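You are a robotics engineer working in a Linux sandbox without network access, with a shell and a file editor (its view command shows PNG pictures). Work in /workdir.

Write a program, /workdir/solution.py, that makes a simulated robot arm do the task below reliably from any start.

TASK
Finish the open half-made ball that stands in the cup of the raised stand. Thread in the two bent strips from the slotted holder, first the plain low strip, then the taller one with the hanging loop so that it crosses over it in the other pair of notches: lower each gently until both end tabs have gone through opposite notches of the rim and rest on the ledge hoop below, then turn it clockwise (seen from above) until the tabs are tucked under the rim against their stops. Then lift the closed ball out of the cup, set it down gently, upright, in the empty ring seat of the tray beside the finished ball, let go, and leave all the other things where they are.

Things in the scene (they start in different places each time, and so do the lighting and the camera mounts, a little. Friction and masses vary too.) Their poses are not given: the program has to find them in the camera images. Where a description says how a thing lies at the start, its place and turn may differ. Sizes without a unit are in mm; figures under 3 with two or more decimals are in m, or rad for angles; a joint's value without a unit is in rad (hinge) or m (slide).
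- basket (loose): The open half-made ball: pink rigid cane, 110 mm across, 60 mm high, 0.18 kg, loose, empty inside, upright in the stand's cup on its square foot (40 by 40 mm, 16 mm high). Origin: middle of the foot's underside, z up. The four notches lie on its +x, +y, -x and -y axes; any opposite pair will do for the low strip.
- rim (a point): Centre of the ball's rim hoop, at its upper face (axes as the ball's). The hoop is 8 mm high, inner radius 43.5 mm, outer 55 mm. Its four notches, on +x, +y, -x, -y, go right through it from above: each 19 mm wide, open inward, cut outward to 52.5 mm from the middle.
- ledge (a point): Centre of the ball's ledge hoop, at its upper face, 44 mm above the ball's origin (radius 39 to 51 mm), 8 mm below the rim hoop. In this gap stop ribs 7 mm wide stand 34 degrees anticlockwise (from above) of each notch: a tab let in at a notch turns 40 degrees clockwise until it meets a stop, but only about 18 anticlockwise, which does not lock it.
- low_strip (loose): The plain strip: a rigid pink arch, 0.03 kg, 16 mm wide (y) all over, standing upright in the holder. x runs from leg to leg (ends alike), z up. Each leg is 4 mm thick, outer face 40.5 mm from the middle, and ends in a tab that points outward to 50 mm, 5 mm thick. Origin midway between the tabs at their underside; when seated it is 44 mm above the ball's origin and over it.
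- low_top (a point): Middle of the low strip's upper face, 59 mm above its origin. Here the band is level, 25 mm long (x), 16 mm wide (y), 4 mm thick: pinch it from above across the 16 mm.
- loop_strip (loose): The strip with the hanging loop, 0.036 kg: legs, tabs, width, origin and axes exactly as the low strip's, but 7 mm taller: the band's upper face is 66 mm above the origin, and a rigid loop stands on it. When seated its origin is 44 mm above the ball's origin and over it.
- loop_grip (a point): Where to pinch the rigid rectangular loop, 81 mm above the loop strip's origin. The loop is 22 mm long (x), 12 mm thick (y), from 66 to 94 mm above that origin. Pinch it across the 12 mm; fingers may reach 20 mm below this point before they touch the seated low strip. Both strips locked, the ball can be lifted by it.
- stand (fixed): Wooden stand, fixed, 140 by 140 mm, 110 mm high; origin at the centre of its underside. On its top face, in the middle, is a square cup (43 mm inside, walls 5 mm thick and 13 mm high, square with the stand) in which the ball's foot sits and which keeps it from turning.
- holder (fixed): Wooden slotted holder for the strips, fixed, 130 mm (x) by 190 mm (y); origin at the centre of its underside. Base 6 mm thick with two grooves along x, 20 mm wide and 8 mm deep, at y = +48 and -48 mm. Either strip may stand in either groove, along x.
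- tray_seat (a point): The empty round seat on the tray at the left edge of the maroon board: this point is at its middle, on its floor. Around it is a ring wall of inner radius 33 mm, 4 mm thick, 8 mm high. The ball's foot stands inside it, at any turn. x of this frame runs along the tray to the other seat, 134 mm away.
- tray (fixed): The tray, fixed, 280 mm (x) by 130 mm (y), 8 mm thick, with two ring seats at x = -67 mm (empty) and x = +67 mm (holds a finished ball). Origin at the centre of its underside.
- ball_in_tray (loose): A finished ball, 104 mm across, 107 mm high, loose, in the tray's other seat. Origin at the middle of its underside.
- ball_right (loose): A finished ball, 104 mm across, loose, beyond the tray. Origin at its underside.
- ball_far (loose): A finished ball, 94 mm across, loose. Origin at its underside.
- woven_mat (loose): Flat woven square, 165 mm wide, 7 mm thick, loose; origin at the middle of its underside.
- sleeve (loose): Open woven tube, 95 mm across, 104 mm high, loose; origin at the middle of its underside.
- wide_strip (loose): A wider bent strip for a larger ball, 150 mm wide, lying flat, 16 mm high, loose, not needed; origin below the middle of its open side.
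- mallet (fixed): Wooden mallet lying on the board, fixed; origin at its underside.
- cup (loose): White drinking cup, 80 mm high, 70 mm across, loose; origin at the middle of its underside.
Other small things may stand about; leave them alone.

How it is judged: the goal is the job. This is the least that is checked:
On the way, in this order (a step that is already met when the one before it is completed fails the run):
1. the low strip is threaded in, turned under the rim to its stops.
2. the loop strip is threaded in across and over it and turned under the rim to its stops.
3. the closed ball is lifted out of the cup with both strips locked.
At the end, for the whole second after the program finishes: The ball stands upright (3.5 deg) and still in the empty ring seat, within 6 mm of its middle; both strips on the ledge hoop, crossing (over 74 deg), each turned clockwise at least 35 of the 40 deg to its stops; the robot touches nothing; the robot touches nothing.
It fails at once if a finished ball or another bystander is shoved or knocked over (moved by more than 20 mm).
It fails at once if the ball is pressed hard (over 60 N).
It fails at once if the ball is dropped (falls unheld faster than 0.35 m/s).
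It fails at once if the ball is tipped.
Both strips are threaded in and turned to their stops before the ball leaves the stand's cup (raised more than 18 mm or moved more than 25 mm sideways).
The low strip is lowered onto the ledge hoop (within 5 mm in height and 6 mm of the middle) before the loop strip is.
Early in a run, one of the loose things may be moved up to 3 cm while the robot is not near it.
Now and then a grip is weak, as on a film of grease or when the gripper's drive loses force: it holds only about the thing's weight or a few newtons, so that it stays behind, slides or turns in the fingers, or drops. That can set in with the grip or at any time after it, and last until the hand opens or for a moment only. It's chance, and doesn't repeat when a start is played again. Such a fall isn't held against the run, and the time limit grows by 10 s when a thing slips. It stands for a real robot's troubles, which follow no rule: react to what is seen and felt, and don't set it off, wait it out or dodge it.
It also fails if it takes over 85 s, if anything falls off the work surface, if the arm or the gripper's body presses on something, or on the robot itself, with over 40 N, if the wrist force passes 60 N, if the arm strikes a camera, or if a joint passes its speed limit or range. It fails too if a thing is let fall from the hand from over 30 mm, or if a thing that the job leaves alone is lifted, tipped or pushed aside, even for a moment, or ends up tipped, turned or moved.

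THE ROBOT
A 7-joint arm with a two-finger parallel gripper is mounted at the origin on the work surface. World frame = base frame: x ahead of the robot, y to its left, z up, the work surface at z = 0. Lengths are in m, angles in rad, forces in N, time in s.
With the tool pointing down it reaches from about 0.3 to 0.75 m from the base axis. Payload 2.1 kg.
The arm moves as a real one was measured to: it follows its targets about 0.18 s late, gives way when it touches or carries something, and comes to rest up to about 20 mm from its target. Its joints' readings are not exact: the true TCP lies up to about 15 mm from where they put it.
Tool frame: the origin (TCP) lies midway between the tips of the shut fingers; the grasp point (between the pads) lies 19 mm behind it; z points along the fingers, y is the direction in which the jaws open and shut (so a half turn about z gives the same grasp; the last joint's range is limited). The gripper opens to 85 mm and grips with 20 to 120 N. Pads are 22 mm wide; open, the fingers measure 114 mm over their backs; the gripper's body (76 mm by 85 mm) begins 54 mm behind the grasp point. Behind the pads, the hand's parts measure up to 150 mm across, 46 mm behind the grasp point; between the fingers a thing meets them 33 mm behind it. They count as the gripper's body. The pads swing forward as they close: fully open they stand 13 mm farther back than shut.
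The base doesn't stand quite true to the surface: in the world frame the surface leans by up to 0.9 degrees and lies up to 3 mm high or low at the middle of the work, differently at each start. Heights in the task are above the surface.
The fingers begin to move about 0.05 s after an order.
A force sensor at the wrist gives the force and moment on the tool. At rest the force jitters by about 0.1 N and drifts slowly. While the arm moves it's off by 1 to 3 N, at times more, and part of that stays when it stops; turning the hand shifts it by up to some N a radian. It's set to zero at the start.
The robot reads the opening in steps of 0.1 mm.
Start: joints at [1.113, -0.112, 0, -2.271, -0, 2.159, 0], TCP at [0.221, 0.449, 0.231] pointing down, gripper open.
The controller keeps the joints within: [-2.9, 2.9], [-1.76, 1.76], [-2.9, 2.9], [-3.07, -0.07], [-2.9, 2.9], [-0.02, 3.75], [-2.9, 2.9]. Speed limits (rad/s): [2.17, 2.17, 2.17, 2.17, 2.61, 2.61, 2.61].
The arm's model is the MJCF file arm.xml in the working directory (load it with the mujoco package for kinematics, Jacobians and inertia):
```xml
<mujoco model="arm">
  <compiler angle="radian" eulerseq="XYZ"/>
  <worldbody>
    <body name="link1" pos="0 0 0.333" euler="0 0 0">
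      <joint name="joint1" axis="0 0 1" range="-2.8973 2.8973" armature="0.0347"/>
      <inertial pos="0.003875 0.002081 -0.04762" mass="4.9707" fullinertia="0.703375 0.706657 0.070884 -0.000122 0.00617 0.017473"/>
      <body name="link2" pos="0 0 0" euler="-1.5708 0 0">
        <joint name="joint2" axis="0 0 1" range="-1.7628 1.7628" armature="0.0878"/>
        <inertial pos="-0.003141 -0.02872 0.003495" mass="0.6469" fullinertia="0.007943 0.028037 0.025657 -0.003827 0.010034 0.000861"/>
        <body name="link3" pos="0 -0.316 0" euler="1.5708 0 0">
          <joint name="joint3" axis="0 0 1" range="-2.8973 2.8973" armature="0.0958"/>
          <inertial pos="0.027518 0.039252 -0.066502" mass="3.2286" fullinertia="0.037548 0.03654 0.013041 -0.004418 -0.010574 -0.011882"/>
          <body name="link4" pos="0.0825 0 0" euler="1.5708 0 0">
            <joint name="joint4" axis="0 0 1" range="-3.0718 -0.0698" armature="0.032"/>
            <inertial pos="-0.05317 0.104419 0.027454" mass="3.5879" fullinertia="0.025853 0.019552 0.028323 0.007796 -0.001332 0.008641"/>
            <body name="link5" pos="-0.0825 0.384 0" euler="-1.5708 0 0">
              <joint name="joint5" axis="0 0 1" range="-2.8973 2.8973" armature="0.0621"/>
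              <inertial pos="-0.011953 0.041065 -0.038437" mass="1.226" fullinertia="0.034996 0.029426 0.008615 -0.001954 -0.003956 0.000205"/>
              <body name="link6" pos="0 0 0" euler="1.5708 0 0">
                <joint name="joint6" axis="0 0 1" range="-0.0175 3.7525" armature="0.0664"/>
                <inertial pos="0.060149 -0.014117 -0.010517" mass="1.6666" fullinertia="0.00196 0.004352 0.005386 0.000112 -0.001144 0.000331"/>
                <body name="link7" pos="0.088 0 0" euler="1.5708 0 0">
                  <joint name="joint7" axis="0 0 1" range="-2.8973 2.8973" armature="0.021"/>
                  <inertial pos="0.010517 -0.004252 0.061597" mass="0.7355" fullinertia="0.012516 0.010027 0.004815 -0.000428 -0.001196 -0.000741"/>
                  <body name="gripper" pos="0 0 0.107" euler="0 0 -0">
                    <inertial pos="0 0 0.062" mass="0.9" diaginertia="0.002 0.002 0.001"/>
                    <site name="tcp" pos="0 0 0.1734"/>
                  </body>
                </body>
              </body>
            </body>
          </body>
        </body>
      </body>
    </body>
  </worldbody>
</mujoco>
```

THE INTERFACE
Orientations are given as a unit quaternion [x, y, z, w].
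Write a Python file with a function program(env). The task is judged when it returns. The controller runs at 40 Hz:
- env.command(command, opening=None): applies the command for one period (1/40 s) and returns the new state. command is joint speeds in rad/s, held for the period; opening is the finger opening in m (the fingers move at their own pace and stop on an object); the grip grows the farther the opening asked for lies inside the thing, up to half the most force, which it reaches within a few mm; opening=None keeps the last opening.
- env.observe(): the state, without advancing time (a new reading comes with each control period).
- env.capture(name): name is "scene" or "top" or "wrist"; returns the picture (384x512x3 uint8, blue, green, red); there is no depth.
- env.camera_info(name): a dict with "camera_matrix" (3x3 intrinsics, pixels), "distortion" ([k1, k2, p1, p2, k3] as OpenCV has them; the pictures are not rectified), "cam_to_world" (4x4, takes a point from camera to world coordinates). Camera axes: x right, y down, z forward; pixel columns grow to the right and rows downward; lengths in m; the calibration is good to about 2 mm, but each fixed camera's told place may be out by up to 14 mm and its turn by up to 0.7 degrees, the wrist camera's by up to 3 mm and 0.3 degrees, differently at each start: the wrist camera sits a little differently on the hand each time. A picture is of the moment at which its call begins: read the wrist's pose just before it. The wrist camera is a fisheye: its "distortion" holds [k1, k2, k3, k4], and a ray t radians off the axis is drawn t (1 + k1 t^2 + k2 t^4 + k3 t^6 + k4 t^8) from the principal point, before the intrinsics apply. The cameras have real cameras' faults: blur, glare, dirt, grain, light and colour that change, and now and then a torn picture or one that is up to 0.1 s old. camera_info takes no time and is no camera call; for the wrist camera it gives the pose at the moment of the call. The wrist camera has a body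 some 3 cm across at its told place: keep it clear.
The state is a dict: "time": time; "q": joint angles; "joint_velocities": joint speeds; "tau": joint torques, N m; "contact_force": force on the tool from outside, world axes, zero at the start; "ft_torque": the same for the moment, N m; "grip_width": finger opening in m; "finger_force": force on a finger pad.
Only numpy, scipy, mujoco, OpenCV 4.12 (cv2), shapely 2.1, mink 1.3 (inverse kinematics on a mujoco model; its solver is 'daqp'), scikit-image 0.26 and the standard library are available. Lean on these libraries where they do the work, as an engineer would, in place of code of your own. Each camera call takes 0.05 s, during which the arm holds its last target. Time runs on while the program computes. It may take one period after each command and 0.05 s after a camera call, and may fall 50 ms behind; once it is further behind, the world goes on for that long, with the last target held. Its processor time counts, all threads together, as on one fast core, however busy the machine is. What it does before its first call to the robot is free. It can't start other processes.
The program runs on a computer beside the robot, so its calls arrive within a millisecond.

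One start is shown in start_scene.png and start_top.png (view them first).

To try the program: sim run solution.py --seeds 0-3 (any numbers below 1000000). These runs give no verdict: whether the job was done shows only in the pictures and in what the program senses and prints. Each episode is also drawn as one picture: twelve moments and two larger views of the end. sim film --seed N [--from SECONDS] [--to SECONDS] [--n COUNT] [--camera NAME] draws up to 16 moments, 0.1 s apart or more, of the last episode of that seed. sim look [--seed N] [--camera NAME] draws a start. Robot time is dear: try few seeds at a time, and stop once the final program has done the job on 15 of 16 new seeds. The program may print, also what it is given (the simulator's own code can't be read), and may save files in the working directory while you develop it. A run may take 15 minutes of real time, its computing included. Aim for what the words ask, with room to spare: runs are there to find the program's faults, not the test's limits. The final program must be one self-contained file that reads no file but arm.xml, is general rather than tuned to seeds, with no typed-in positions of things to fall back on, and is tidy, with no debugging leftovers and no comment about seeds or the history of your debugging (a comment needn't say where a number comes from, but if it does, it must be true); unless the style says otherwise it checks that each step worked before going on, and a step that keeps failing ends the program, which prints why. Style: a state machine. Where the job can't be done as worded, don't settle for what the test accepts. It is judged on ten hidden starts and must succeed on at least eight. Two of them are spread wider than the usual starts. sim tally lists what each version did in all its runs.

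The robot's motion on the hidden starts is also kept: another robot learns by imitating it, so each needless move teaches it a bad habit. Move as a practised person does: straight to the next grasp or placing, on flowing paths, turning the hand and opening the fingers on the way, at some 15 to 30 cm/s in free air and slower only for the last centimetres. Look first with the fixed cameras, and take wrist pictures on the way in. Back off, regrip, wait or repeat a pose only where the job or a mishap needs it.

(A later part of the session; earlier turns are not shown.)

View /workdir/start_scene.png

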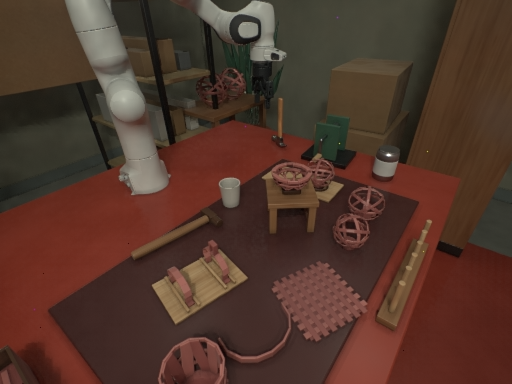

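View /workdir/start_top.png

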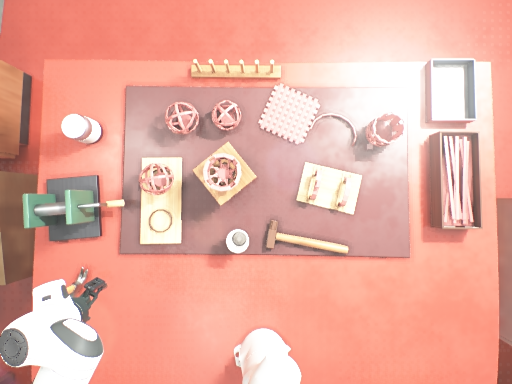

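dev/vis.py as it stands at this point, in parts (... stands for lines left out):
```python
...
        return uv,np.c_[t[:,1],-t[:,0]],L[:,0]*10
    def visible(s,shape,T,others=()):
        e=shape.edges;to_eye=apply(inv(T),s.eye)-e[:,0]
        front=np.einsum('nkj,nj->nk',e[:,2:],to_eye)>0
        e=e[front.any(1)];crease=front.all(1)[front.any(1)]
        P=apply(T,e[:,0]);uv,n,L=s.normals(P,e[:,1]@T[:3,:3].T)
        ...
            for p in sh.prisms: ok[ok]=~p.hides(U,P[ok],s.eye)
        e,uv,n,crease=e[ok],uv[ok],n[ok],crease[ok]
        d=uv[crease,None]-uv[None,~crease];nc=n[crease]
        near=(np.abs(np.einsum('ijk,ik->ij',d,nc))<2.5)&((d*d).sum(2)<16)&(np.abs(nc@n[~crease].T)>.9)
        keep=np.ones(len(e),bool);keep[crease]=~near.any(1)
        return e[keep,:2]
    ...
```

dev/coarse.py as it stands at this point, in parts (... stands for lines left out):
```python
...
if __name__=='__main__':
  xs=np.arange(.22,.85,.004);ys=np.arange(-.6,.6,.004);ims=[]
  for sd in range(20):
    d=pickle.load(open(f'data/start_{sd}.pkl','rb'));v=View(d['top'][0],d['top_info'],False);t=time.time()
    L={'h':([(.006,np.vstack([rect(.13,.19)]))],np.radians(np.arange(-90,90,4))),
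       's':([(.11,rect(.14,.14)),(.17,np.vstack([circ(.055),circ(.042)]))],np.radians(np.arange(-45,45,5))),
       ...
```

```bash
cd /workdir; cat > solution.py <<'E'
"""Thread two bent strips into a half-made cane ball, lock them, and set the ball in the tray.

The fixed cameras give the rough layout. On the way in to every grasp and placing, edge models
are fitted to wrist pictures. All poses are kept in the frame that the joint readings define, so
the errors of those readings cancel close to the work. The job itself is a state machine (Job).
Model outlines are in mm; everything else is in m, rad, s and N.
"""
from dataclasses import dataclass

import cv2
import mujoco
import numpy as np
import shapely
from scipy import fft
from shapely import affinity, box

MM = 1e-3
DEG = np.pi / 180
DT = 1 / 40
inv = np.linalg.inv


# ---------------------------------------------------------------- poses

def pose(p=(0, 0, 0), r=(0, 0, 0)):
    T = np.eye(4)
    T[:3, :3] = cv2.Rodrigues(np.array(r, float))[0]
    T[:3, 3] = p
    return T


def raised(z):
    return pose((0, 0, z))


def turned(yaw):
    return pose(r=(0, 0, yaw))


def rotvec(R):
    return cv2.Rodrigues(np.ascontiguousarray(R))[0].ravel()


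def apply(T, points):
    return points @ T[:3, :3].T + T[:3, 3]


def wrap(angle, period=2 * np.pi):
    return (angle + period / 2) % period - period / 2


def from_coords(x):
    """The pose with coordinates (x, y, z, lean about x, lean about y, yaw)."""
    return pose(x[:3], (x[3], x[4], 0)) @ turned(x[5])


def to_coords(T, near_yaw=0.0):
    lean = np.array([-T[1, 2], T[0, 2], 0]) / np.sinc(np.arccos(min(T[2, 2], 1)) / np.pi)
    R = pose(r=-lean) @ T
    return np.r_[T[:3, 3], lean[:2], near_yaw + wrap(np.arctan2(R[1, 0], R[0, 0]) - near_yaw)]


def yaw_of(T):
    return to_coords(T)[5]


def grid(*axes):
    return np.stack(np.meshgrid(*axes, indexing="ij"), -1).reshape(-1, len(axes))


def span(half, step):
    n = round(half / step)
    return np.arange(-n, n + 1) * step


# ---------------------------------------------------------------- edge models

class Prism:
    """An outline extruded from `low` to `high` along the z axis of `frame`."""

    def __init__(self, outline, low, high, frame=np.eye(4), step=3.0):
        outline = shapely.orient_polygons(outline.simplify(0.01))
        self.frame = frame
        self.slab = np.array([low + 0.2, high - 0.2]) * MM
        self.core = affinity.scale(outline.buffer(-0.2, join_style="mitre"), MM, MM, origin=(0, 0))
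        shapely.prepare(self.core)
        up = np.array([0, 0, 1.0])
        rows = []
        for ring in shapely.get_rings(shapely.get_parts(outline)):
            v = np.array(ring.coords)
            d = np.diff(v, axis=0)
            out = np.c_[d[:, 1], -d[:, 0], np.zeros(len(d))] / np.hypot(*d.T)[:, None]
            for i, n in enumerate(out):
                for a, b, other in ((np.r_[v[i], high], np.r_[v[i + 1], high], up),
                                    (np.r_[v[i], low], np.r_[v[i + 1], low], -up),
                                    (np.r_[v[i], low], np.r_[v[i], high], out[i - 1])):
                    length = np.linalg.norm(b - a)
                    count = max(1, round(length / step)) if length >= 3 else 0
                    rows += [[(a + (b - a) * (k + 0.5) / count) * MM, (b - a) / length, n, other]
                             for k in range(count)]
        # One row per edge sample: point, direction, and the normals of the two faces that meet.
        self.edges = np.array(rows) @ frame[:3, :3].T
        self.edges[:, 0] += frame[:3, 3]

    def hides(self, T, points, eye):
        to_local = inv(T @ self.frame)
        points = apply(to_local, points)
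        ray = apply(to_local, eye) - points
        u = np.sort(np.clip((self.slab - points[:, 2:]) / (ray[:, 2:] + 1e-12), 0, 1), 1)
        hit = u[:, 1] > u[:, 0]
        pieces = points[hit, None, :2] + u[hit, :, None] * ray[hit, None, :2]
        hit[hit] = shapely.intersects(self.core, shapely.linestrings(pieces))
        return hit


class Shape:
    """Prisms that hide what is behind them, and those of their edges that `keep(x, y, z)` picks."""

    def __init__(self, prisms, keep=lambda x, y, z: np.isfinite(z)):
        self.prisms = prisms
        edges = np.vstack([p.edges for p in prisms])
        self.edges = edges[keep(*edges[:, 0].T / MM)]


def rect(w, h, x=0, y=0):
    return box(x - w / 2, y - h / 2, x + w / 2, y + h / 2)


def spun(outline, degrees):
    return affinity.rotate(outline, degrees, origin=(0, 0))


def hoop(inner, outer):
    """A twelve-sided hoop with flats on the axes."""
    def disc(r):
        return spun(shapely.Point(0, 0).buffer(r / np.cos(15 * DEG), quad_segs=3), 15)
    return disc(outer).difference(disc(inner))


XZ_PLANE = pose(r=(np.pi / 2, 0, 0))
YZ_PLANE = turned(np.pi / 2) @ XZ_PLANE


def strip_shape(half_band, *extra):
    line = shapely.LineString(half_band + [(-x, z) for x, z in half_band[::-1]])
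    band = line.buffer(2, cap_style="flat", join_style="mitre")
    outline = shapely.union_all([band, box(36.5, 0, 50, 5), box(-50, 0, -36.5, 5)])
    return Shape([Prism(outline, -8, 8, XZ_PLANE), *extra], lambda x, y, z: z > 4.9)


def ball_shape():
    quarter = [box(52.5, -12.5, 56.3, 12.5), box(43.5, 9.5, 54.8, 17.5), box(43.5, -17.5, 54.8, -9.5),
               spun(box(43.5, -13.2, 55.1, 13.2), 31.5), spun(box(43.5, -13.2, 55.1, 13.2), 58.5)]
    rim = shapely.union_all([spun(part, a) for part in quarter for a in (0, 90, 180, 270)])
    rim = rim.buffer(0.4, join_style="mitre").buffer(-0.4, join_style="mitre")
    return Shape([Prism(rim, 8, 16), Prism(hoop(39, 51), -4, 0, step=4)],
                 lambda x, y, z: (z > 15.9) | ((abs(z) < 0.1) & (np.hypot(x, y) < 45)))


def hand_shape(opening):
    """What the fingers and their links hide."""
    w = opening / MM / 2
    return Shape([Prism(box(w - 1, -2, w + 13, 60).union(box(-w - 13, -2, -w + 1, 60)), -13, 13, YZ_PLANE, 50),
                  Prism(box(w + 2, 32, 75, 90).union(box(-75, 32, -w - 2, 90)).union(box(-75, 68, 75, 90)),
                        -18, 18, YZ_PLANE, 50)])


@dataclass
class Strip:
    name: str
    shape: Shape
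    top: float       # height of its highest point above its origin
    tips: float      # height of the fingertips above its origin when it is held
    width: float     # thickness between the pads
    groove: float = 0.0


OPENING = 0.036
GROOVE_Y = 0.048
GROOVE_FLOOR = 0.006
RIM_HEIGHT = 0.016       # above the ledge
LEDGE_HEIGHT = 0.044     # above the underside of the foot
STAND_HEIGHT = 0.110
TAB_PLAY = 0.003
LOCK_TURN = 40 * DEG

# The ball's frame lies on its ledge, the stand's on its top, the tray's on the empty seat's floor.
BALL = ball_shape()
STAND = Shape([Prism(rect(140, 140), -12, 0, step=6)], lambda x, y, z: z > -0.1)
HOLDER = Shape([Prism(rect(130, 190), 0, 6, step=6),
                Prism(shapely.union_all([rect(124, 5, 0, y) for y in (-60.5, -35.5, 35.5, 60.5)]), 6, 14)],
               lambda x, y, z: (abs(z - 6) < 0.1) & ((abs(x) > 64.9) | (abs(y) > 94.9)))
TRAY = Shape([Prism(rect(280, 130, 67), -8, 0, step=6), Prism(hoop(33, 37), 0, 8, step=5)],
             lambda x, y, z: (z > 7.9) | ((abs(z) < 0.1) & (np.hypot(x, y) > 50)))
LOW_STRIP = strip_shape([(38.5, 0), (38.5, 19.2), (44.3, 28), (41.4, 40.8), (29.2, 51.5), (12.2, 57)])
LOOP_STRIP = strip_shape([(38.5, 0), (38.5, 21.5), (46.5, 32.5), (43, 47.7), (30.8, 59.5), (12.2, 64)],
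                         Prism(box(-11, 66, 11, 94).difference(box(-7, 66, 7, 90)), -6, 6, XZ_PLANE))
PADS = Shape([Prism(box(-11, 18, 11, 25).union(box(-11, -25, 11, -18)), 2, 39, step=1.5)],
             lambda x, y, z: (abs(y) < 18.1) & (z < 30) & ((x > 10.9) | (z < 2.1)))
OPEN_HAND = hand_shape(OPENING)
SHUT_HAND = hand_shape(0.014)


# ---------------------------------------------------------------- pictures

def edge_field(image):
    """Edge directions as complex numbers of doubled angle; clear edges have a size near 1."""
    gx, gy = cv2.Sobel(image, -1, 1, 0), cv2.Sobel(image, -1, 0, 1)
    xx, yy, xy = (cv2.transform(a, np.ones((1, 3))) for a in (gx * gx, gy * gy, gx * gy))
    scale = xx + yy + 6 * np.median((xx + yy)[::4, ::4]) + 10
    return np.dstack([(xx - yy) / scale, 2 * xy / scale])


class View:
    """One picture with its camera. `others` are (shape, pose) pairs that may hide a model."""

    def __init__(self, picture, info, fisheye):
        self.K = np.array(info["camera_matrix"])
        self.distortion = np.array(info["distortion"])
        self.camera = np.array(info["cam_to_world"])
        self.fisheye = fisheye
        self.image = cv2.GaussianBlur(cv2.medianBlur(picture, 3).astype(np.float32), (0, 0), 0.6)
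        self.field = None

    def project(self, points):
        x, y, z = np.moveaxis((points - self.camera[:3, 3]) @ self.camera[:3, :3], -1, 0)
        k = self.distortion
        if self.fisheye:
            r = np.sqrt(x * x + y * y) + 1e-12
            t = np.arctan2(r, z)
            s = t * t
            gain = t * (1 + s * (k[0] + s * (k[1] + s * (k[2] + s * k[3])))) / r
        else:
            s = np.minimum((x * x + y * y) / (z * z), 1.0)
            gain = (1 + s * (k[0] + s * (k[1] + s * k[4]))) / z
        return np.stack([self.K[0, 0] * gain * x + self.K[0, 2], self.K[1, 1] * gain * y + self.K[1, 2]], -1)

    def sample(self, uv):
        return cv2.remap(self.image, uv.astype(np.float32), None, cv2.INTER_LINEAR,
                         borderMode=cv2.BORDER_REPLICATE)

    def trace(self, edges, T):
        """Pixels of edge samples, the edges' normals there, and their pixels per mm."""
        points = apply(T, edges[:, 0])
        uv = self.project(points)
        along = self.project(points + 0.1 * MM * edges[:, 1] @ T[:3, :3].T) - uv
        length = np.linalg.norm(along, axis=1) + 1e-12
        return uv, np.c_[along[:, 1], -along[:, 0]] / length[:, None], 10 * length

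    def visible(self, shape, T, others=()):
        """The edge samples that this camera can see and tell apart."""
        eye = self.camera[:3, 3]
        facing = np.einsum("nkj,nj->nk", shape.edges[:, 2:], apply(inv(T), eye) - shape.edges[:, 0]) > 0
        edges, crease = shape.edges[facing.any(1)], facing.all(1)[facing.any(1)]
        if not len(edges):
            return edges
        uv, normal, scale = self.trace(edges, T)
        ok = (uv > 4).all(1) & (uv < np.array(self.image.shape[1::-1]) - 5).all(1)
        ok &= scale > 0.4 * np.percentile(scale, 90)
        points = apply(T, edges[:, 0])
        for other, place in [(shape, T), *others]:
            for prism in other.prisms:
                ok[ok] = ~prism.hides(place, points[ok], eye)
        inner, outer = ok & crease, ok & ~crease
        gap = uv[inner, None] - uv[None, outer]
        crowded = ((abs(np.einsum("ijk,ik->ij", gap, normal[inner])) < 2.5) & ((gap * gap).sum(2) < 16)
                   & (abs(normal[inner] @ normal[outer].T) > 0.9))
        ok[inner] = ~crowded.any(1)
        return edges[ok]

    def search(self, edges, starts, shifts, most=80):
        """Best match among the poses `starts`, each moved by all `shifts` along its own axes."""
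        if self.field is None:
            self.field = cv2.GaussianBlur(edge_field(self.image), (0, 0), 1.0)
        edges = edges[::1 + len(edges) // most]
        best = starts[0], -1.0
        for T in starts if len(edges) else ():
            normal = self.trace(edges, T)[1]
            wanted = np.c_[normal[:, 0] ** 2 - normal[:, 1] ** 2, 2 * normal[:, 0] * normal[:, 1]]
            uv = self.project(apply(T, edges[:, 0]) + (shifts @ T[:3, :3].T)[:, None])
            seen = cv2.remap(self.field, uv.astype(np.float32), None, cv2.INTER_LINEAR)
            scores = seen.reshape(len(shifts), -1) @ wanted.ravel() / len(edges)
            if scores.max() > best[1]:
                best = T @ pose(shifts[scores.argmax()]), scores.max()
        return best

    def edge_offsets(self, uv, normal, reach):
        """Distance along each normal to the likeliest edge in the picture, and the trust in it."""
        steps = np.arange(-reach - 1, reach + 1.1, 0.5)
        line = uv[:, None] + steps[:, None] * normal[:, None]
        side = 1.5 * np.c_[-normal[:, 1], normal[:, 0]][:, None]
        left, middle, right = (self.sample(line + k * side) for k in (-1, 0, 1))
        mean = (left + middle + right) / 3
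        across = ((mean[:, 2:] - mean[:, :-2]) ** 2).sum(2)
        along = (((right - left)[:, 1:-1] / 3) ** 2).sum(2)
        slope = np.sqrt(np.maximum(across - 2 * along, 0))
        before, here, after, steps = slope[:, :-2], slope[:, 1:-1], slope[:, 2:], steps[2:-2]
        peak = (here >= before) & (here > after)
        k = (peak * np.sqrt(here) * np.exp(-0.85 * (steps / reach) ** 2)).argmax(1)
        found, a, b, c = (v[np.arange(len(k)), k] for v in (peak, before, here, after))
        offset = steps[k] + np.clip(0.25 * (c - a) / np.maximum(2 * b - a - c, 1e-6), -0.25, 0.25)
        return offset, found * b * b / (b * b + 16)

    def fit(self, edges, start, spread, reaches=(4, 3, 2)):
        """Refine a pose whose six local coordinates are known to `spread`; also gives the share matched."""
        if len(edges) < 12:
            return start, 0.0
        prior = np.diag(0.64 / np.square(spread))
        x, T = np.zeros(6), start
        for reach in reaches:
            uv, normal, _ = self.trace(edges, T)
            moved = self.project(apply(T, edges[:, 0]) + 1e-5 * T[:3, :3].T[:, None])
            J = ((moved - uv) * normal).sum(2).T / 1e-5
            J = np.c_[J, np.cross(edges[:, 0], J)]
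            offset, trust = self.edge_offsets(uv, normal, reach)
            dx = np.zeros(6)
            for _ in range(4):
                w = trust / (1 + (4 * (offset - J @ dx) / reach) ** 2)
                dx = np.linalg.solve(J.T * w @ J + prior, J.T @ (w * offset) - prior @ x)
            x += dx
            T = start @ pose(x[:3], x[3:])
        return T, float(np.mean(trust * (abs(offset - J @ dx) < 1)))


class Plan:
    """Finds a thing anywhere within reach in the top picture, by correlating its level edges."""

    STEP = 0.005
    XS = 0.22 + STEP * np.arange(128)
    YS = -0.64 + STEP * np.arange(256)

    def __init__(self, layers, symmetry):
        """`layers` are (shape, height of the edges used, height of the shape's frame)."""
        self.yaws = np.arange(-symmetry / 2, symmetry / 2, 4.5 * DEG)
        self.heights = [z + base for _, z, base in layers]
        chosen = [shape.edges[abs(shape.edges[:, 0, 2] - z) < 9 * MM] for shape, z, _ in layers]
        kernels = np.zeros((len(self.yaws), len(layers), len(self.YS), len(self.XS)), np.complex64)
        for kernel, yaw in zip(kernels, self.yaws):
            for plane, edges in zip(kernel, chosen):
                points, along = np.moveaxis(edges[:, :2] @ turned(yaw)[:3, :3].T, 1, 0)
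                i, j = np.rint(points[:, :2] / self.STEP).astype(int).T
                np.add.at(plane, (j, i), -(along[:, 0] + 1j * along[:, 1]) ** 2 / len(edges) / len(layers))
        self.spectra = fft.fft2(kernels).conj()

    def find(self, view, taken=()):
        """Place and yaw of the best match away from the points `taken`, and its score."""
        X, Y = np.meshgrid(self.XS, self.YS)
        fields = []
        for z in self.heights:
            flat = view.sample(view.project(np.stack([X, Y, np.full_like(X, z)], -1)))
            fields.append(cv2.GaussianBlur(edge_field(flat), (0, 0), 0.6).view(np.complex64)[..., 0])
        scores = fft.ifft2((self.spectra * fft.fft2(np.array(fields))).sum(1)).real
        for x, y, _ in taken:
            scores[:, np.hypot(X - x, Y - y) < 0.11] = 0
        k, j, i = np.unravel_index(scores.argmax(), scores.shape)
        return pose((self.XS[i], self.YS[j], 0), (0, 0, self.yaws[k])), scores[k, j, i]


class Track:
    """A pose pooled from several fits; outliers count for little."""

    def __init__(self, guess):
        self.pose = guess
        self.fits = []

    def add(self, T, speed=np.zeros(3), eye=np.zeros(3)):
        """A fit counts less the faster the camera moved (pictures may be old) and the farther it has come since."""
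        self.fits.append((to_coords(T, yaw_of(self.fits and self.first or T) if False else self.yaw(T)), speed, eye))
        x, speeds, eyes = (np.array(column) for column in zip(*self.fits))
        drift = 0.3 * MM + 0.02 * np.linalg.norm(eyes - eye, axis=1, keepdims=True)
        pace = np.linalg.norm(speeds, axis=1, keepdims=True)
        sigma = np.c_[drift + 0.03 * abs(speeds) + 0.004 * pace,
                      (0.01 + drift + 0.02 * pace) * [1, 1, 0.3]]
        estimate = np.quantile(x, 0.5, axis=0, weights=1 / sigma, method="inverted_cdf")
        for _ in range(3):
            w = 1 / (sigma ** 2 + (x - estimate) ** 2)
            estimate = (w * x).sum(0) / w.sum(0)
        self.pose = from_coords(estimate)

    def yaw(self, T):
        return self.fits[0][0][5] if self.fits else yaw_of(T)

    def forget(self):
        self.fits = []


# ---------------------------------------------------------------- arm

def ease(u):
    """Share of a stroke done at time share u: speed up, cruise and slow down for a third each."""
    u = min(max(u, 0.0), 1.0)
    if u > 0.5:
        return 1 - ease(1 - u)
    return 0.75 * (u - np.sin(3 * np.pi * u) / (3 * np.pi)) if u < 1 / 3 else 1.5 * u - 0.25


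class Arm:
    """Moves the hand along a sum of overlapping smooth strokes.

    The hand frame is the tool frame flipped so that z points up. The arm's servo acts as a soft
    spring and damper with dry friction, so the joint targets are led by what those will take.
    """

    JOINT_SPRING = np.diag([40.0, 30, 50, 25, 35, 25, 10])
    JOINT_DAMPER = np.diag([4.0, 6, 5, 5, 3, 2, 1])
    HAND_SPRING = np.repeat([400.0, 15], 3)
    HAND_DAMPER = np.repeat([37.0, 2], 3)
    FRICTION = np.array([0.79, 1.18, 0.5, 1.0, 0.7, 0.56, 0.5])
    DELAY = 0.09
    FLIP = np.diag([1.0, -1, -1])

    def __init__(self, env, model):
        self.env, self.model, self.data = env, model, mujoco.MjData(model)
        self.state = env.observe()
        self.target = self.state["q"].copy()
        self.posture = self.target.copy()
        self.load = np.zeros(7)
        self.base = to_coords(self.hand())
        self.strokes = []
        self.opening = None
        self.yielding = False
        self.forces = [self.wrench()] * 3

    @property
    def time(self):
        return self.state["time"]

    def forward(self, q):
        self.data.qpos[:] = q
        mujoco.mj_kinematics(self.model, self.data)
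        mujoco.mj_comPos(self.model, self.data)
        T = np.eye(4)
        T[:3, :3] = self.data.site_xmat[0].reshape(3, 3) @ self.FLIP
        T[:3, 3] = self.data.site_xpos[0]
        return T

    def jacobian(self, point):
        J = np.zeros((6, 7))
        mujoco.mj_jac(self.model, self.data, J[:3], J[3:], np.array(point), self.model.nbody - 1)
        return J

    def joints_at(self, t):
        """Joint angles for the path at time t; the third joint stays as it is."""
        goal, q, free = from_coords(self.path(t)), self.posture.copy(), [0, 1, 3, 4, 5, 6]
        for _ in range(6):
            T = self.forward(q)
            error = np.r_[goal[:3, 3] - T[:3, 3], rotvec(goal[:3, :3] @ T[:3, :3].T)]
            if abs(error).max() < 2e-6:
                break
            q[free] += np.linalg.solve(self.jacobian(T[:3, 3])[:, free], error)
        return q

    def hand(self):
        return self.forward(self.state["q"])

    def coords(self):
        return to_coords(self.hand(), self.path(self.time)[5])

    def speed_at(self, point):
        """Velocity of a point that moves with the hand."""
        self.forward(self.state["q"])
        return self.jacobian(point)[:3] @ self.state["joint_velocities"]

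    def wrench(self):
        return np.r_[self.state["contact_force"], self.state["ft_torque"]]

    def felt(self, periods=3):
        return np.mean(self.forces[-periods:], 0)

    def path(self, t):
        return self.base + sum(step * ease((t - start) / length) for step, start, length in self.strokes)

    def goal(self):
        return self.path(np.inf)

    def time_left(self):
        return max([start + length - self.time for _, start, length in self.strokes], default=0.0)

    def stroke(self, step, length, wait=0.0):
        self.strokes.append((np.array(step, float), self.time + self.DELAY + wait, length))

    def rise(self, height, length, wait=0.0):
        """A stroke along the hand's own axis."""
        self.stroke(np.r_[from_coords(self.goal())[:3, 2] * height, 0, 0, 0], length, wait)

    def step_to(self, T):
        goal = self.goal()
        return to_coords(T, goal[5]) - goal

    def steer(self, T):
        """Bend the running motion so that it ends at T."""
        step = self.step_to(T)
        size = max(np.linalg.norm(step[:3]), 0.1 * np.linalg.norm(step[3:]))
        if size > 0.15 * MM:
            self.stroke(step, 0.25 + 2.2 * np.sqrt(size))

    def halt(self):
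        """End the motion where the hand is now."""
        self.base, self.strokes = self.coords(), []

    def step(self, pause=0.0):
        """One control period. `pause` is how long the target will then be held for a picture."""
        t, q, speed = self.time, self.state["q"], self.state["joint_velocities"]
        self.base = self.base + sum(s[0] for s in self.strokes if s[1] + s[2] < t)
        self.strokes = [s for s in self.strokes if s[1] + s[2] >= t]
        self.posture = self.joints_at(t)
        error = self.posture - q + 0.05 * ((self.joints_at(t + 0.01) - self.posture) / 0.01 - speed)
        h = 0.04
        before, ahead, after = (self.joints_at(t + self.DELAY + pause / 2 + k * h) for k in (-1, 0, 1))
        velocity = (after - before) / (2 * h)

        # The three big joints also make up for the position error that the others leave.
        T = self.forward(q)
        J = self.jacobian(T[:3, 3] - 0.04 * T[:3, 2])[:3]
        error[[0, 1, 3]] = np.linalg.solve(J[:, [0, 1, 3]], J @ error)

        J = self.jacobian(self.data.xpos[-1])
        spring = self.JOINT_SPRING + J.T * self.HAND_SPRING @ J
        damper = self.JOINT_DAMPER + J.T * self.HAND_DAMPER @ J
        torque = np.zeros(7)
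        mujoco.mj_makeM(self.model, self.data)
        mujoco.mj_mulM(self.model, self.data, torque, (before - 2 * ahead + after) / h ** 2)
        if not self.yielding:
            self.load += DT * (4 * spring @ np.clip(error, -0.01, 0.01) + 0.15 * self.FRICTION * np.tanh(error / 0.002))
        torque += damper @ velocity + self.load + 0.92 * self.FRICTION * np.tanh((velocity + 0.7 * error) / 0.0008)
        wanted = ahead + 0.5 * error + np.linalg.solve(spring, torque)

        command = np.clip((wanted - self.target) / DT, -2.0, 2.0)
        self.target += command * DT
        self.state = self.env.command(command, self.opening)
        self.forces = self.forces[-11:] + [self.wrench()]

    def run(self, duration):
        end = self.time + duration
        while self.time < end - 1e-6:
            self.step()


# ---------------------------------------------------------------- the job

class Failed(Exception):
    pass


class Job:
    """The state machine. Each state is a method that checks its result and returns the next state."""

    SPEED = 0.20         # mean speed of a free stroke; the peak is half as much again
    TURN_RATE = 0.85
    TRIES = 4
    FREE = np.array([0.01, 0.01, 0.01, 0.03, 0.03, 0.1])
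    STANDING = np.array([0.004, 0.002, 0.0005, 0.003, 0.003, 0.03])

    def __init__(self, env):
        self.plans = {"tray": Plan([(TRAY, 0.0, 0.008)], 2 * np.pi),
                      "stand": Plan([(STAND, 0.0, STAND_HEIGHT), (BALL, RIM_HEIGHT, STAND_HEIGHT + LEDGE_HEIGHT)], np.pi / 2),
                      "holder": Plan([(HOLDER, GROOVE_FLOOR, 0.0)], np.pi)}
        self.low = Strip("low strip", LOW_STRIP, top=0.059, tips=0.043, width=0.016)
        self.loop = Strip("loop strip", LOOP_STRIP, top=0.094, tips=0.070, width=0.012)
        self.strip = self.low
        self.env = env
        self.arm = Arm(env, mujoco.MjModel.from_xml_path("arm.xml"))
        self.mount = np.eye(4)
        self.pad_offsets = []
        self.mishaps = {}
        self.locked = []

    def run(self):
        state = self.survey
        try:
            while state:
                print(f"{self.arm.time:5.1f} s  {state.__name__} ({self.strip.name})")
                state = state()
            print(f"{self.arm.time:5.1f} s  done")
        except Failed as why:
            self.arm.halt()
            self.arm.run(0.3)
            print(f"{self.arm.time:5.1f} s  stopped: {why}")

    def retry(self, why, state):
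        self.mishaps[why] = self.mishaps.get(why, 0) + 1
        if self.mishaps[why] >= self.TRIES:
            raise Failed(why)
        print(f"{self.arm.time:5.1f} s  {why}")
        return state

    # ---- looking

    def fixed_view(self, name):
        view = View(self.env.capture(name), self.env.camera_info(name), fisheye=False)
        self.arm.state = self.env.observe()
        return view

    def wrist_view(self):
        """A wrist picture taken in passing, with the hand's pose and speed at that moment."""
        arm = self.arm
        arm.step(pause=0.05)
        info, hand = self.env.camera_info("wrist"), arm.hand()
        speed = arm.speed_at(hand[:3, 3])
        view = View(self.env.capture("wrist"), info, fisheye=True)
        view.camera = hand @ self.mount @ inv(hand) @ view.camera
        view.hand, view.speed = hand, speed
        view.fingers = (OPEN_HAND if arm.state["grip_width"] > 0.025 else SHUT_HAND, hand)
        arm.state = self.env.observe()
        return view

    def follow(self, view, track, shape, others, reach, good=0.5):
        """Fit a standing thing; `reach` is how far off the guess may be if it has not been seen yet."""
        T = track.pose
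        edges = view.visible(shape, T, others)
        if len(edges) < (0.3 if track.fits else 0.45) * len(shape.edges):
            return None
        if track.fits:
            back = view.speed @ T[:3, :3]
            T, _ = view.search(edges, [T], (grid(*[span(0.004, 0.002)] * 2, [0])[:, None]
                                            + np.outer(np.linspace(0, 0.1, 9), back)).reshape(-1, 3))
        else:
            T, _ = view.search(edges, [T], grid(*[span(reach, 0.003)] * 2, span(reach / 3, 0.008)), most=50)
            T, _ = view.search(edges, [T @ turned(a) for a in span(6 * DEG, 2 * DEG)],
                               grid(*[span(0.003, 0.0015)] * 2, span(0.006, 0.003)))
            edges = view.visible(shape, T, others)
        T, match = view.fit(edges, T, self.FREE, (5, 4, 3, 2))
        if match < good:
            return None
        track.add(T, view.speed, view.hand[:3, 3])
        return T

    def look_at_pads(self, view):
        """Correct the wrist camera's sideways place by where it sees the open pads."""
        edges = view.visible(PADS, view.hand)
        T, _ = view.search(edges, [view.hand], grid(span(0.004, 0.001), span(0.004, 0.0005), [0]))
        T, match = view.fit(edges, T, [0.003, 0.003, 0.001, 1e-4, 1e-4, 1e-4])
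        if match > 0.5:
            self.pad_offsets.append(self.mount[1, 3] - (inv(view.hand) @ T)[1, 3])
            self.mount = pose((0, np.median(self.pad_offsets), 0))

    def match_groove(self, view, holder, strip, y, others):
        start = holder @ pose((0, y, GROOVE_FLOOR))
        edges = view.visible(strip.shape, start, others)
        return view.search(edges, [start], grid(span(0.016, 0.001), span(0.001, 0.001), [0]), most=200)

    def weigh_grooves(self, view, holder, others):
        """Gather evidence for which strip stands in which groove."""
        for y in (GROOVE_Y, -GROOVE_Y):
            low, loop = (self.match_groove(view, holder, s, y, others)[1] for s in (self.low, self.loop))
            self.evidence += np.sign(y) * (low - loop)
        self.low.groove = GROOVE_Y if self.evidence > 0 else -GROOVE_Y
        self.loop.groove = -self.low.groove

    def look_at_holder(self, view):
        holder = self.follow(view, self.holder, HOLDER, [view.fingers], 0.045)
        if holder is None:
            return
        others = [view.fingers, (HOLDER, holder)]
        if self.strip is self.low and len(self.holder.fits) <= 4:
            groove = self.low.groove
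            self.weigh_grooves(view, holder, others)
            if groove != self.low.groove:
                self.slot = Track(pose((0, self.low.groove, GROOVE_FLOOR)))
        T, _ = self.match_groove(view, holder, self.strip, self.strip.groove, others)
        T, match = view.fit(view.visible(self.strip.shape, T, others), T, self.STANDING)
        if match > 0.3:
            self.slot.add(inv(holder) @ T)

    def look_at_grip(self, view):
        """Fit the strip in the fingers."""
        edges = view.visible(self.strip.shape, view.hand @ self.grip.pose, [view.fingers])
        T, _ = view.search(edges, [view.hand @ self.grasped], grid(span(0.004, 0.0005), span(0.002, 0.0005), [0]))
        T, match = view.fit(edges, T, [0.002, 0.002, 0.0005, 0.004, 0.004, 0.004])
        if match > 0.35:
            self.grip.add(inv(view.hand) @ T)
        return match

    def in_ball(self, ball):
        return [(strip.shape, ball @ turned(yaw)) for strip, yaw in self.locked]

    def look_at_ball(self, view):
        others = [view.fingers, (self.strip.shape, view.hand @ self.grip.pose), *self.in_ball(self.ball.pose)]
        return self.follow(view, self.ball, BALL, others, 0.024)

    # ---- moving

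    def stroke_time(self, step):
        return max(0.3 + np.linalg.norm(step[:3]) / (1.15 * self.SPEED), 0.2 + abs(step[5]) / self.TURN_RATE, 0.5)

    def hop(self, goal, height, clear_up, clear_down):
        """Up to `height`, across and down to `goal` in one arc; the last `clear_*` at either end are vertical."""
        arm = self.arm
        step = arm.step_to(goal)
        up = max(height - arm.goal()[2], step[2], 0.0)
        down = up - step[2]
        up_time, down_time = (self.stroke_time(np.r_[0, 0, z, 0, 0, 0]) for z in (up, down))
        step[2] = 0
        across_time = self.stroke_time(step)

        def share(clear, whole):
            u = np.linspace(0, 1, 41)
            return np.interp(clear, [whole * ease(k) for k in u], u) if clear > 0 and whole > 0 else 0.0

        wait = share(clear_up, up) * up_time
        arm.rise(up, up_time)
        arm.stroke(step, across_time, wait)
        drop = max(wait + across_time - (1 - share(clear_down, down)) * down_time, up_time - 0.2)
        arm.stroke([0, 0, -down, 0, 0, 0], down_time, drop)
        arm.steer(goal)

    def watch(self, look, aim, until, pause=0.125):
        """Take pictures and steer to `aim()` until the planned motion is `until` seconds from its end."""
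        end = self.arm.time + self.arm.time_left() - until
        while True:
            look(self.wrist_view())
            self.arm.steer(aim())
            self.arm.run(min(pause, end - self.arm.time))
            if self.arm.time >= end - 0.04:
                return

    def lower(self, depth, speed, force):
        """Go down at most `depth`, slowly, and stop at the first touch. Tells whether there was one."""
        arm = self.arm
        arm.rise(-depth, 1.5 * depth / speed)
        rest = arm.felt(6)
        while arm.time_left() > 0:
            arm.step()
            if arm.felt(2)[2] - rest[2] > force:
                arm.halt()
                return True
        return False

    def stand_clearance(self):
        """How far to go straight up or down at the holder so as to keep clear of the stand."""
        gap = np.linalg.norm((self.holder.pose @ self.slot.pose - self.ball.pose)[:2, 3])
        return np.interp(gap, [0.16, 0.28], [0.11, 0.025])

    # ---- states

    def survey(self):
        top = self.fixed_view("top")
        tray, tray_score = self.plans["tray"].find(top)
        taken = [apply(tray, np.array([x, 0, 0])) for x in (0, 0.067, 0.134)]
        stand, stand_score = self.plans["stand"].find(top, taken)
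        holder, holder_score = self.plans["holder"].find(top, taken + [stand[:3, 3]])
        if min(tray_score, stand_score, holder_score) < 0.25:
            return self.retry("the top camera does not show the tray, stand and holder", self.survey)
        self.layout = {"tray": tray @ raised(0.008), "ball": stand @ raised(STAND_HEIGHT + LEDGE_HEIGHT),
                       "holder": holder}
        self.holder, self.ball = Track(holder @ raised(0.012)), Track(self.layout["ball"] @ raised(0.012))

        scene = self.fixed_view("scene")
        edges = scene.visible(HOLDER, holder)
        seen, _ = scene.search(edges, [holder @ turned(a) for a in span(3 * DEG, 3 * DEG)],
                               grid(*[span(0.051, 0.003)] * 2, [0]), most=50)
        seen, match = scene.fit(edges, seen, self.FREE, (4, 3, 2))
        self.evidence = 0.0
        self.weigh_grooves(scene, seen, [(HOLDER, seen)])
        return self.fetch

    def carry_over(self, name, source, track):
        """A guess for one thing from the top camera's layout and the wrist camera's view of another."""
        guess = to_coords(self.layout[name])
        seen = to_coords(track.pose)
        guess[:3] += seen[:3] - self.layout[source][:3, 3]
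        guess[3:5] = seen[3:5]
        return from_coords(guess)

    def fetch(self):
        """Bring the open fingers round the strip in the holder."""
        arm, strip = self.arm, self.strip
        self.slot = Track(pose((0, strip.groove, GROOVE_FLOOR)))
        self.holder.fits = self.holder.fits[-1:]

        def above(height):
            return lambda: self.holder.pose @ self.slot.pose @ raised(height)

        def look(view):
            if len(self.pad_offsets) < 5 and abs(arm.state["grip_width"] - OPENING) < MM:
                self.look_at_pads(view)
            else:
                self.look_at_holder(view)

        hover = above(strip.top + 0.03)
        arm.opening = OPENING
        ball_top = self.ball.pose[2, 3] + (self.low.top if self.locked else RIM_HEIGHT)
        self.hop(hover(), ball_top + 0.03, 0.018 if self.locked else 0.0, self.stand_clearance() - 0.04)
        arm.run(0.5)
        self.watch(look, hover, 0.35, 0.2)
        while len(self.slot.fits) < 2:
            self.retry(f"the {strip.name} is not seen in the holder", None)
            self.watch(look, hover, 0.0)
        arm.rise(strip.tips - strip.top - 0.03, 0.75)
        self.watch(look, above(strip.tips), 0.35)
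        arm.run(arm.time_left() - 0.1)
        self.standing = self.holder.pose @ self.slot.pose
        return self.grasp

    def grasp(self):
        arm, strip = self.arm, self.strip
        arm.opening = strip.width - 0.008
        end = arm.time + 0.8
        while arm.time < end and arm.state["finger_force"] < 15:
            arm.step()
        arm.run(0.075)
        if abs(arm.state["grip_width"] - strip.width) > 0.003:
            raise Failed("missed")
        # The pads centre the strip and square it with themselves; they leave its pitch as it was.
        x = to_coords(inv(arm.hand()) @ self.standing)
        self.grasped = from_coords(x * [1, 0, 1, 0, 1, 0])
        self.grip = Track(self.grasped)
        return self.carry

    def choose_notch(self):
        """The notch, as a yaw in the ball's frame, that needs the least turning of the hand."""
        now = self.arm.goal()[5] - yaw_of(self.ball.pose)
        notches = np.arange(4) * np.pi / 2
        if self.strip is self.low:
            return min(notches, key=lambda a: abs(wrap(a - now - np.pi / 4)))
        first = self.locked[0][1] + LOCK_TURN
        return min((a for a in notches if abs(np.cos(a - first)) < 0.5), key=lambda a: abs(wrap(a - now)))

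    def over_notch(self, height):
        return self.ball.pose @ turned(self.notch) @ raised(height) @ inv(self.grip.pose)

    def carry(self):
        """Take the strip over the ball and line it up with the notches."""
        arm = self.arm
        if not self.ball.fits:
            self.ball = Track(self.carry_over("ball", "holder", self.holder))
        self.ball.fits = self.ball.fits[-1:]
        self.notch = self.choose_notch()
        top = self.low.top if self.locked else RIM_HEIGHT
        hover = RIM_HEIGHT + 0.025

        def look(view):
            self.look_at_grip(view)
            self.look_at_ball(view)

        self.hop(self.over_notch(hover), self.over_notch(max(top + 0.015, hover + 0.01))[2, 3],
                 self.stand_clearance(), top - hover)
        arm.run(0.3)
        self.watch(look, lambda: self.over_notch(hover), 0.25)
        while len(self.ball.fits) < 2:
            self.retry("the ball is not seen on the stand", None)
            self.watch(look, lambda: self.over_notch(hover), 0.0)
        return self.thread

    def thread(self):
        """Lower the tabs through the notches onto the ledge."""
        arm = self.arm
        mouth = RIM_HEIGHT + 0.005
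        arm.rise(-0.020, 0.8)
        self.watch(self.look_at_ball, lambda: self.over_notch(mouth), 0.2, 0.075)
        touched = self.lower(mouth + 0.006, 0.028, 2.5)
        height = (inv(self.ball.pose) @ arm.hand() @ self.grip.pose)[2, 3]
        print("touch", touched, height)
        if height > 0.004:
            raise Failed("blocked")
        return self.lock

    def lock(self):
        """Turn the strip clockwise until its stops are felt."""
        arm = self.arm
        arm.rise(0.001, 0.25)
        start = from_coords(arm.goal()) @ self.grip.pose
        arm.run(0.05)
        rest, yaw = arm.felt(), arm.coords()[5]
        arm.yielding = True
        arm.stroke(arm.step_to(start @ turned(-32 * DEG) @ inv(self.grip.pose)), 0.9)
        arm.stroke(arm.step_to(start @ turned(-54 * DEG) @ inv(self.grip.pose)), 1.7, 0.4)
        while arm.time_left() > 0 and arm.felt(2)[5] - rest[5] < 0.25:
            arm.step()
        arm.halt()
        arm.yielding = False
        self.ball.forget()
        view = self.wrist_view()
        seen = self.look_at_ball(view)
        match = self.look_at_grip(view)
        turn = wrap(self.notch - yaw_of(inv(self.ball.pose) @ view.hand @ self.grip.pose))
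        print("turned", (yaw - arm.coords()[5]) / DEG, turn / DEG, seen is not None, match)
        self.locked.append((self.strip, self.notch - LOCK_TURN))
        return self.let_go if self.strip is self.low else self.move_ball

    def let_go(self):
        self.arm.opening = OPENING
        self.arm.run(0.2)
        self.strip = self.loop
        return self.fetch

    def move_ball(self):
        """Lift the ball out of the cup and bring it over the empty seat."""
        arm = self.arm
        self.tray = Track(self.carry_over("tray", "ball", self.ball))
        hanging = to_coords(inv(arm.hand()) @ self.ball.pose)
        hanging[2:5] = to_coords(self.grip.pose)[2:5] - [TAB_PLAY, 0, 0]
        self.hanging = Track(from_coords(hanging))
        yaw = arm.goal()[5]

        def over_seat(height):
            seat = to_coords(self.tray.pose @ raised(LEDGE_HEIGHT + height))
            seat[5] = yaw + hanging[5]
            return from_coords(seat) @ inv(self.hanging.pose)

        def look(view):
            ball = view.hand @ self.hanging.pose
            others = [view.fingers, *self.in_ball(ball)]
            T, match = view.fit(view.visible(BALL, ball, others), ball, [0.003, 0.003, 0.003, 0.01, 0.01, 0.03])
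            if match > 0.5:
                self.hanging.add(inv(view.hand) @ T)
            self.follow(view, self.tray, TRAY, others + [(BALL_BULK, ball)], 0.021, 0.4)

        self.hop(over_seat(0.025), arm.goal()[2] + 0.035, 0.02, 0.075)
        arm.run(0.5)
        self.watch(look, lambda: over_seat(0.025), 0.25)
        if not self.tray.fits:
            raise Failed("no tray")
        return self.set_down

    def set_down(self):
        arm = self.arm
        touched = self.lower(0.036, 0.035, 3.5)
        print("touch", touched, (inv(self.tray.pose) @ arm.hand() @ self.hanging.pose)[:3, 3] - [0, 0, LEDGE_HEIGHT])
        arm.opening = OPENING
        arm.run(0.25)
        arm.rise(0.07, 0.7)
        arm.run(arm.time_left())
        self.wrist_view()


BALL_BULK = Shape([Prism(shapely.Point(0, 0).buffer(58, quad_segs=4), -15, 16, step=50),
                   Prism(shapely.Point(0, 0).buffer(36, quad_segs=4), -44, -15, step=50)])


def program(env):
    cv2.setNumThreads(1)
    Job(env).run()
E
sed -i 's/to_coords(T, yaw_of(self.fits and self.first or T) if False else self.yaw(T))/to_coords(T, self.yaw(T))/' solution.py
cat > dev/wrap_tail.py <<'E'

# ===== dev recorder
import pickle, os, time, traceback
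_program=program
REC=dict(steps=[],pics=[],fits=[],marks=[])
class _Env:
    def __init__(s,e): s.e=e
    def observe(s): return s.e.observe()
    def camera_info(s,n): return s.e.camera_info(n)
    def capture(s,n):
        st=s.e.observe();i=s.e.camera_info(n);im=s.e.capture(n);REC['pics'].append((n,st,i,im));return im
    def command(s,c,o=None):
        st=s.e.command(c,o);a=REC.get('arm');REC['steps'].append((st,c,o,a.path(st['time']) if a else None));return st
_fit=View.fit
def fit(self,edges,start,*a,**k):
    T,m=_fit(self,edges,start,*a,**k);import sys
    REC['fits'].append((len(REC['pics'])-1,sys._getframe(1).f_code.co_name,edges[:,0].copy(),start,T,m,self.camera.copy()));return T,m
View.fit=fit
def program(env):
    cv2.setNumThreads(1)
    j=Job(_Env(env));REC['arm']=j.arm
    try: j.run()
    except Exception: print(traceback.format_exc())
    del REC['arm']
    n=f'/workdir/data/r_{int(time.time()*1000)%10**9}_{os.getpid()}.pkl';pickle.dump(REC,open(n,'wb'));print('SAVED',n)
E
cat > dev/go.sh <<'E'
#!/bin/bash
cd /workdir; cat solution.py dev/wrap_tail.py $2 > dev/recorded.py
sim run dev/recorded.py --seeds $1 > o.txt
awk '/^seed [0-9]+:/{s=$2;sub(":","",s)} /SAVED/{system("mv "$2" data/run_"s".pkl")}' o.txt
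grep -v SAVED o.txt
E
chmod +x dev/go.sh
cat > dev/t_survey.py <<'E'
import sys;sys.path.insert(0,'.')
from solution import *
import pickle,time
class E:
    def __init__(s,d):s.d=d
    def observe(s):return s.d['s']
    def capture(s,n):return s.d[n][0]
    def camera_info(s,n):return s.d[n+'_info']
cv2.setNumThreads(1);out=[];j=None
for sd in range(20):
    d=pickle.load(open(f'data/start_{sd}.pkl','rb'))
    j=j or Job(E(d));j.env=E(d);t=time.time();j.survey();t=time.time()-t
    top=j.fixed_view('top')
    print(sd,round(t,2),[to_coords(T)[[0,1,5]].round(2).tolist() for T in j.layout.values()],round(j.evidence,3),[round(float(j.plans[k].find(top)[1]),2) for k in j.plans])
    v=j.fixed_view('scene');c=np.rint(v.project(j.layout['holder'][:3,3])).astype(int)-[70,70];im=cv2.copyMakeBorder(d['scene'][0],0,80,0,0,0)[c[1]:c[1]+110,c[0]:c[0]+140].copy()
    u=v.project(apply(j.layout['holder'],np.array([0,j.loop.groove,.09])))-c;cv2.circle(im,tuple(u.astype(int).tolist()),2,(0,255,0),-1);out.append(cv2.resize(im,None,fx=2.2,fy=2.2))
cv2.imwrite('m.png',np.vstack([np.hstack(out[i*5:i*5+5]) for i in range(4)]))
E
python dev/t_survey.py
```

View /workdir/m.png

```text
0 1.18 [[0.43, 0.3, -0.08], [0.59, 0.03, 0.71], [0.46, -0.32, -0.24]] 0.114 [0.7, 0.62, 0.78]
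1 0.25 [[0.42, 0.36, 0.08], [0.53, 0.16, 0.63], [0.54, -0.28, 0.24]] -0.333 [0.69, 0.66, 0.77]
2 0.17 [[0.44, 0.32, -0.47], [0.56, 0.01, -0.55], [0.58, -0.21, -0.24]] 0.183 [0.71, 0.61, 0.8]
3 0.19 [[0.44, 0.3, 0.47], [0.52, 0.06, 0.08], [0.48, -0.31, -0.24]] -0.116 [0.73, 0.64, 0.82]
4 0.17 [[0.4, 0.3, 0.31], [0.63, 0.08, 0.71], [0.46, -0.33, 0.24]] -0.333 [0.73, 0.7, 0.77]
5 0.18 [[0.5, 0.34, -0.16], [0.56, 0.04, -0.55], [0.46, -0.3, 0.24]] -0.19 [0.57, 0.67, 0.82]
6 0.18 [[0.43, 0.35, 0.16], [0.52, -0.01, 0.16], [0.55, -0.26, 0.86]] 0.24 [0.65, 0.54, 0.78]
7 0.19 [[0.42, 0.32, -0.16], [0.58, 0.07, -0.16], [0.48, -0.19, 0.0]] -0.259 [0.72, 0.64, 0.84]
8 0.18 [[0.46, 0.29, -0.31], [0.5, 0.02, 0.31], [0.44, -0.31, -0.24]] -0.147 [0.8, 0.67, 0.8]
9 0.17 [[0.62, 0.4, -3.14], [0.62, 0.06, 0.55], [0.53, -0.29, -0.24]] 0.167 [0.41, 0.5, 0.61]
10 0.1 [[0.45, 0.3, -0.08], [0.57, -0.06, -0.47], [0.54, -0.28, -0.31]] -0.091 [0.7, 0.67, 0.81]
11 0.1 [[0.54, 0.34, 0.24], [0.52, 0.02, 0.39], [0.44, -0.3, -0.55]] 0.076 [0.67, 0.58, 0.66]
12 0.15 [[0.46, 0.32, 0.0], [0.58, 0.15, 0.08], [0.51, -0.22, 0.16]] 0.341 [0.72, 0.68, 0.8]
13 0.15 [[0.43, 0.32, -0.08], [0.57, 0.11, 0.71], [0.51, -0.3, -0.08]] 0.178 [0.63, 0.56, 0.81]
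14 1.7 [[0.41, 0.4, 0.0], [0.52, 0.07, -0.71], [0.48, -0.32, -0.71]] -0.225 [0.72, 0.62, 0.79]
15 0.17 [[0.41, 0.26, 0.24], [0.62, 0.05, 0.31], [0.5, -0.28, -0.39]] -0.099 [0.72, 0.65, 0.72]
16 0.16 [[0.46, 0.29, -0.63], [0.57, 0.01, -0.55], [0.48, -0.34, 0.0]] 0.258 [0.71, 0.64, 0.68]
17 0.16 [[0.47, 0.33, 0.39], [0.49, 0.08, -0.08], [0.48, -0.34, 0.08]] -0.215 [0.67, 0.62, 0.82]
18 0.16 [[0.47, 0.24, -0.08], [0.55, -0.05, -0.47], [0.52, -0.26, -0.39]] 0.078 [0.62, 0.65, 0.74]
19 0.15 [[0.44, 0.3, -0.39], [0.55, -0.03, 0.47], [0.54, -0.28, 0.0]] -0.254 [0.73, 0.69, 0.7]
```

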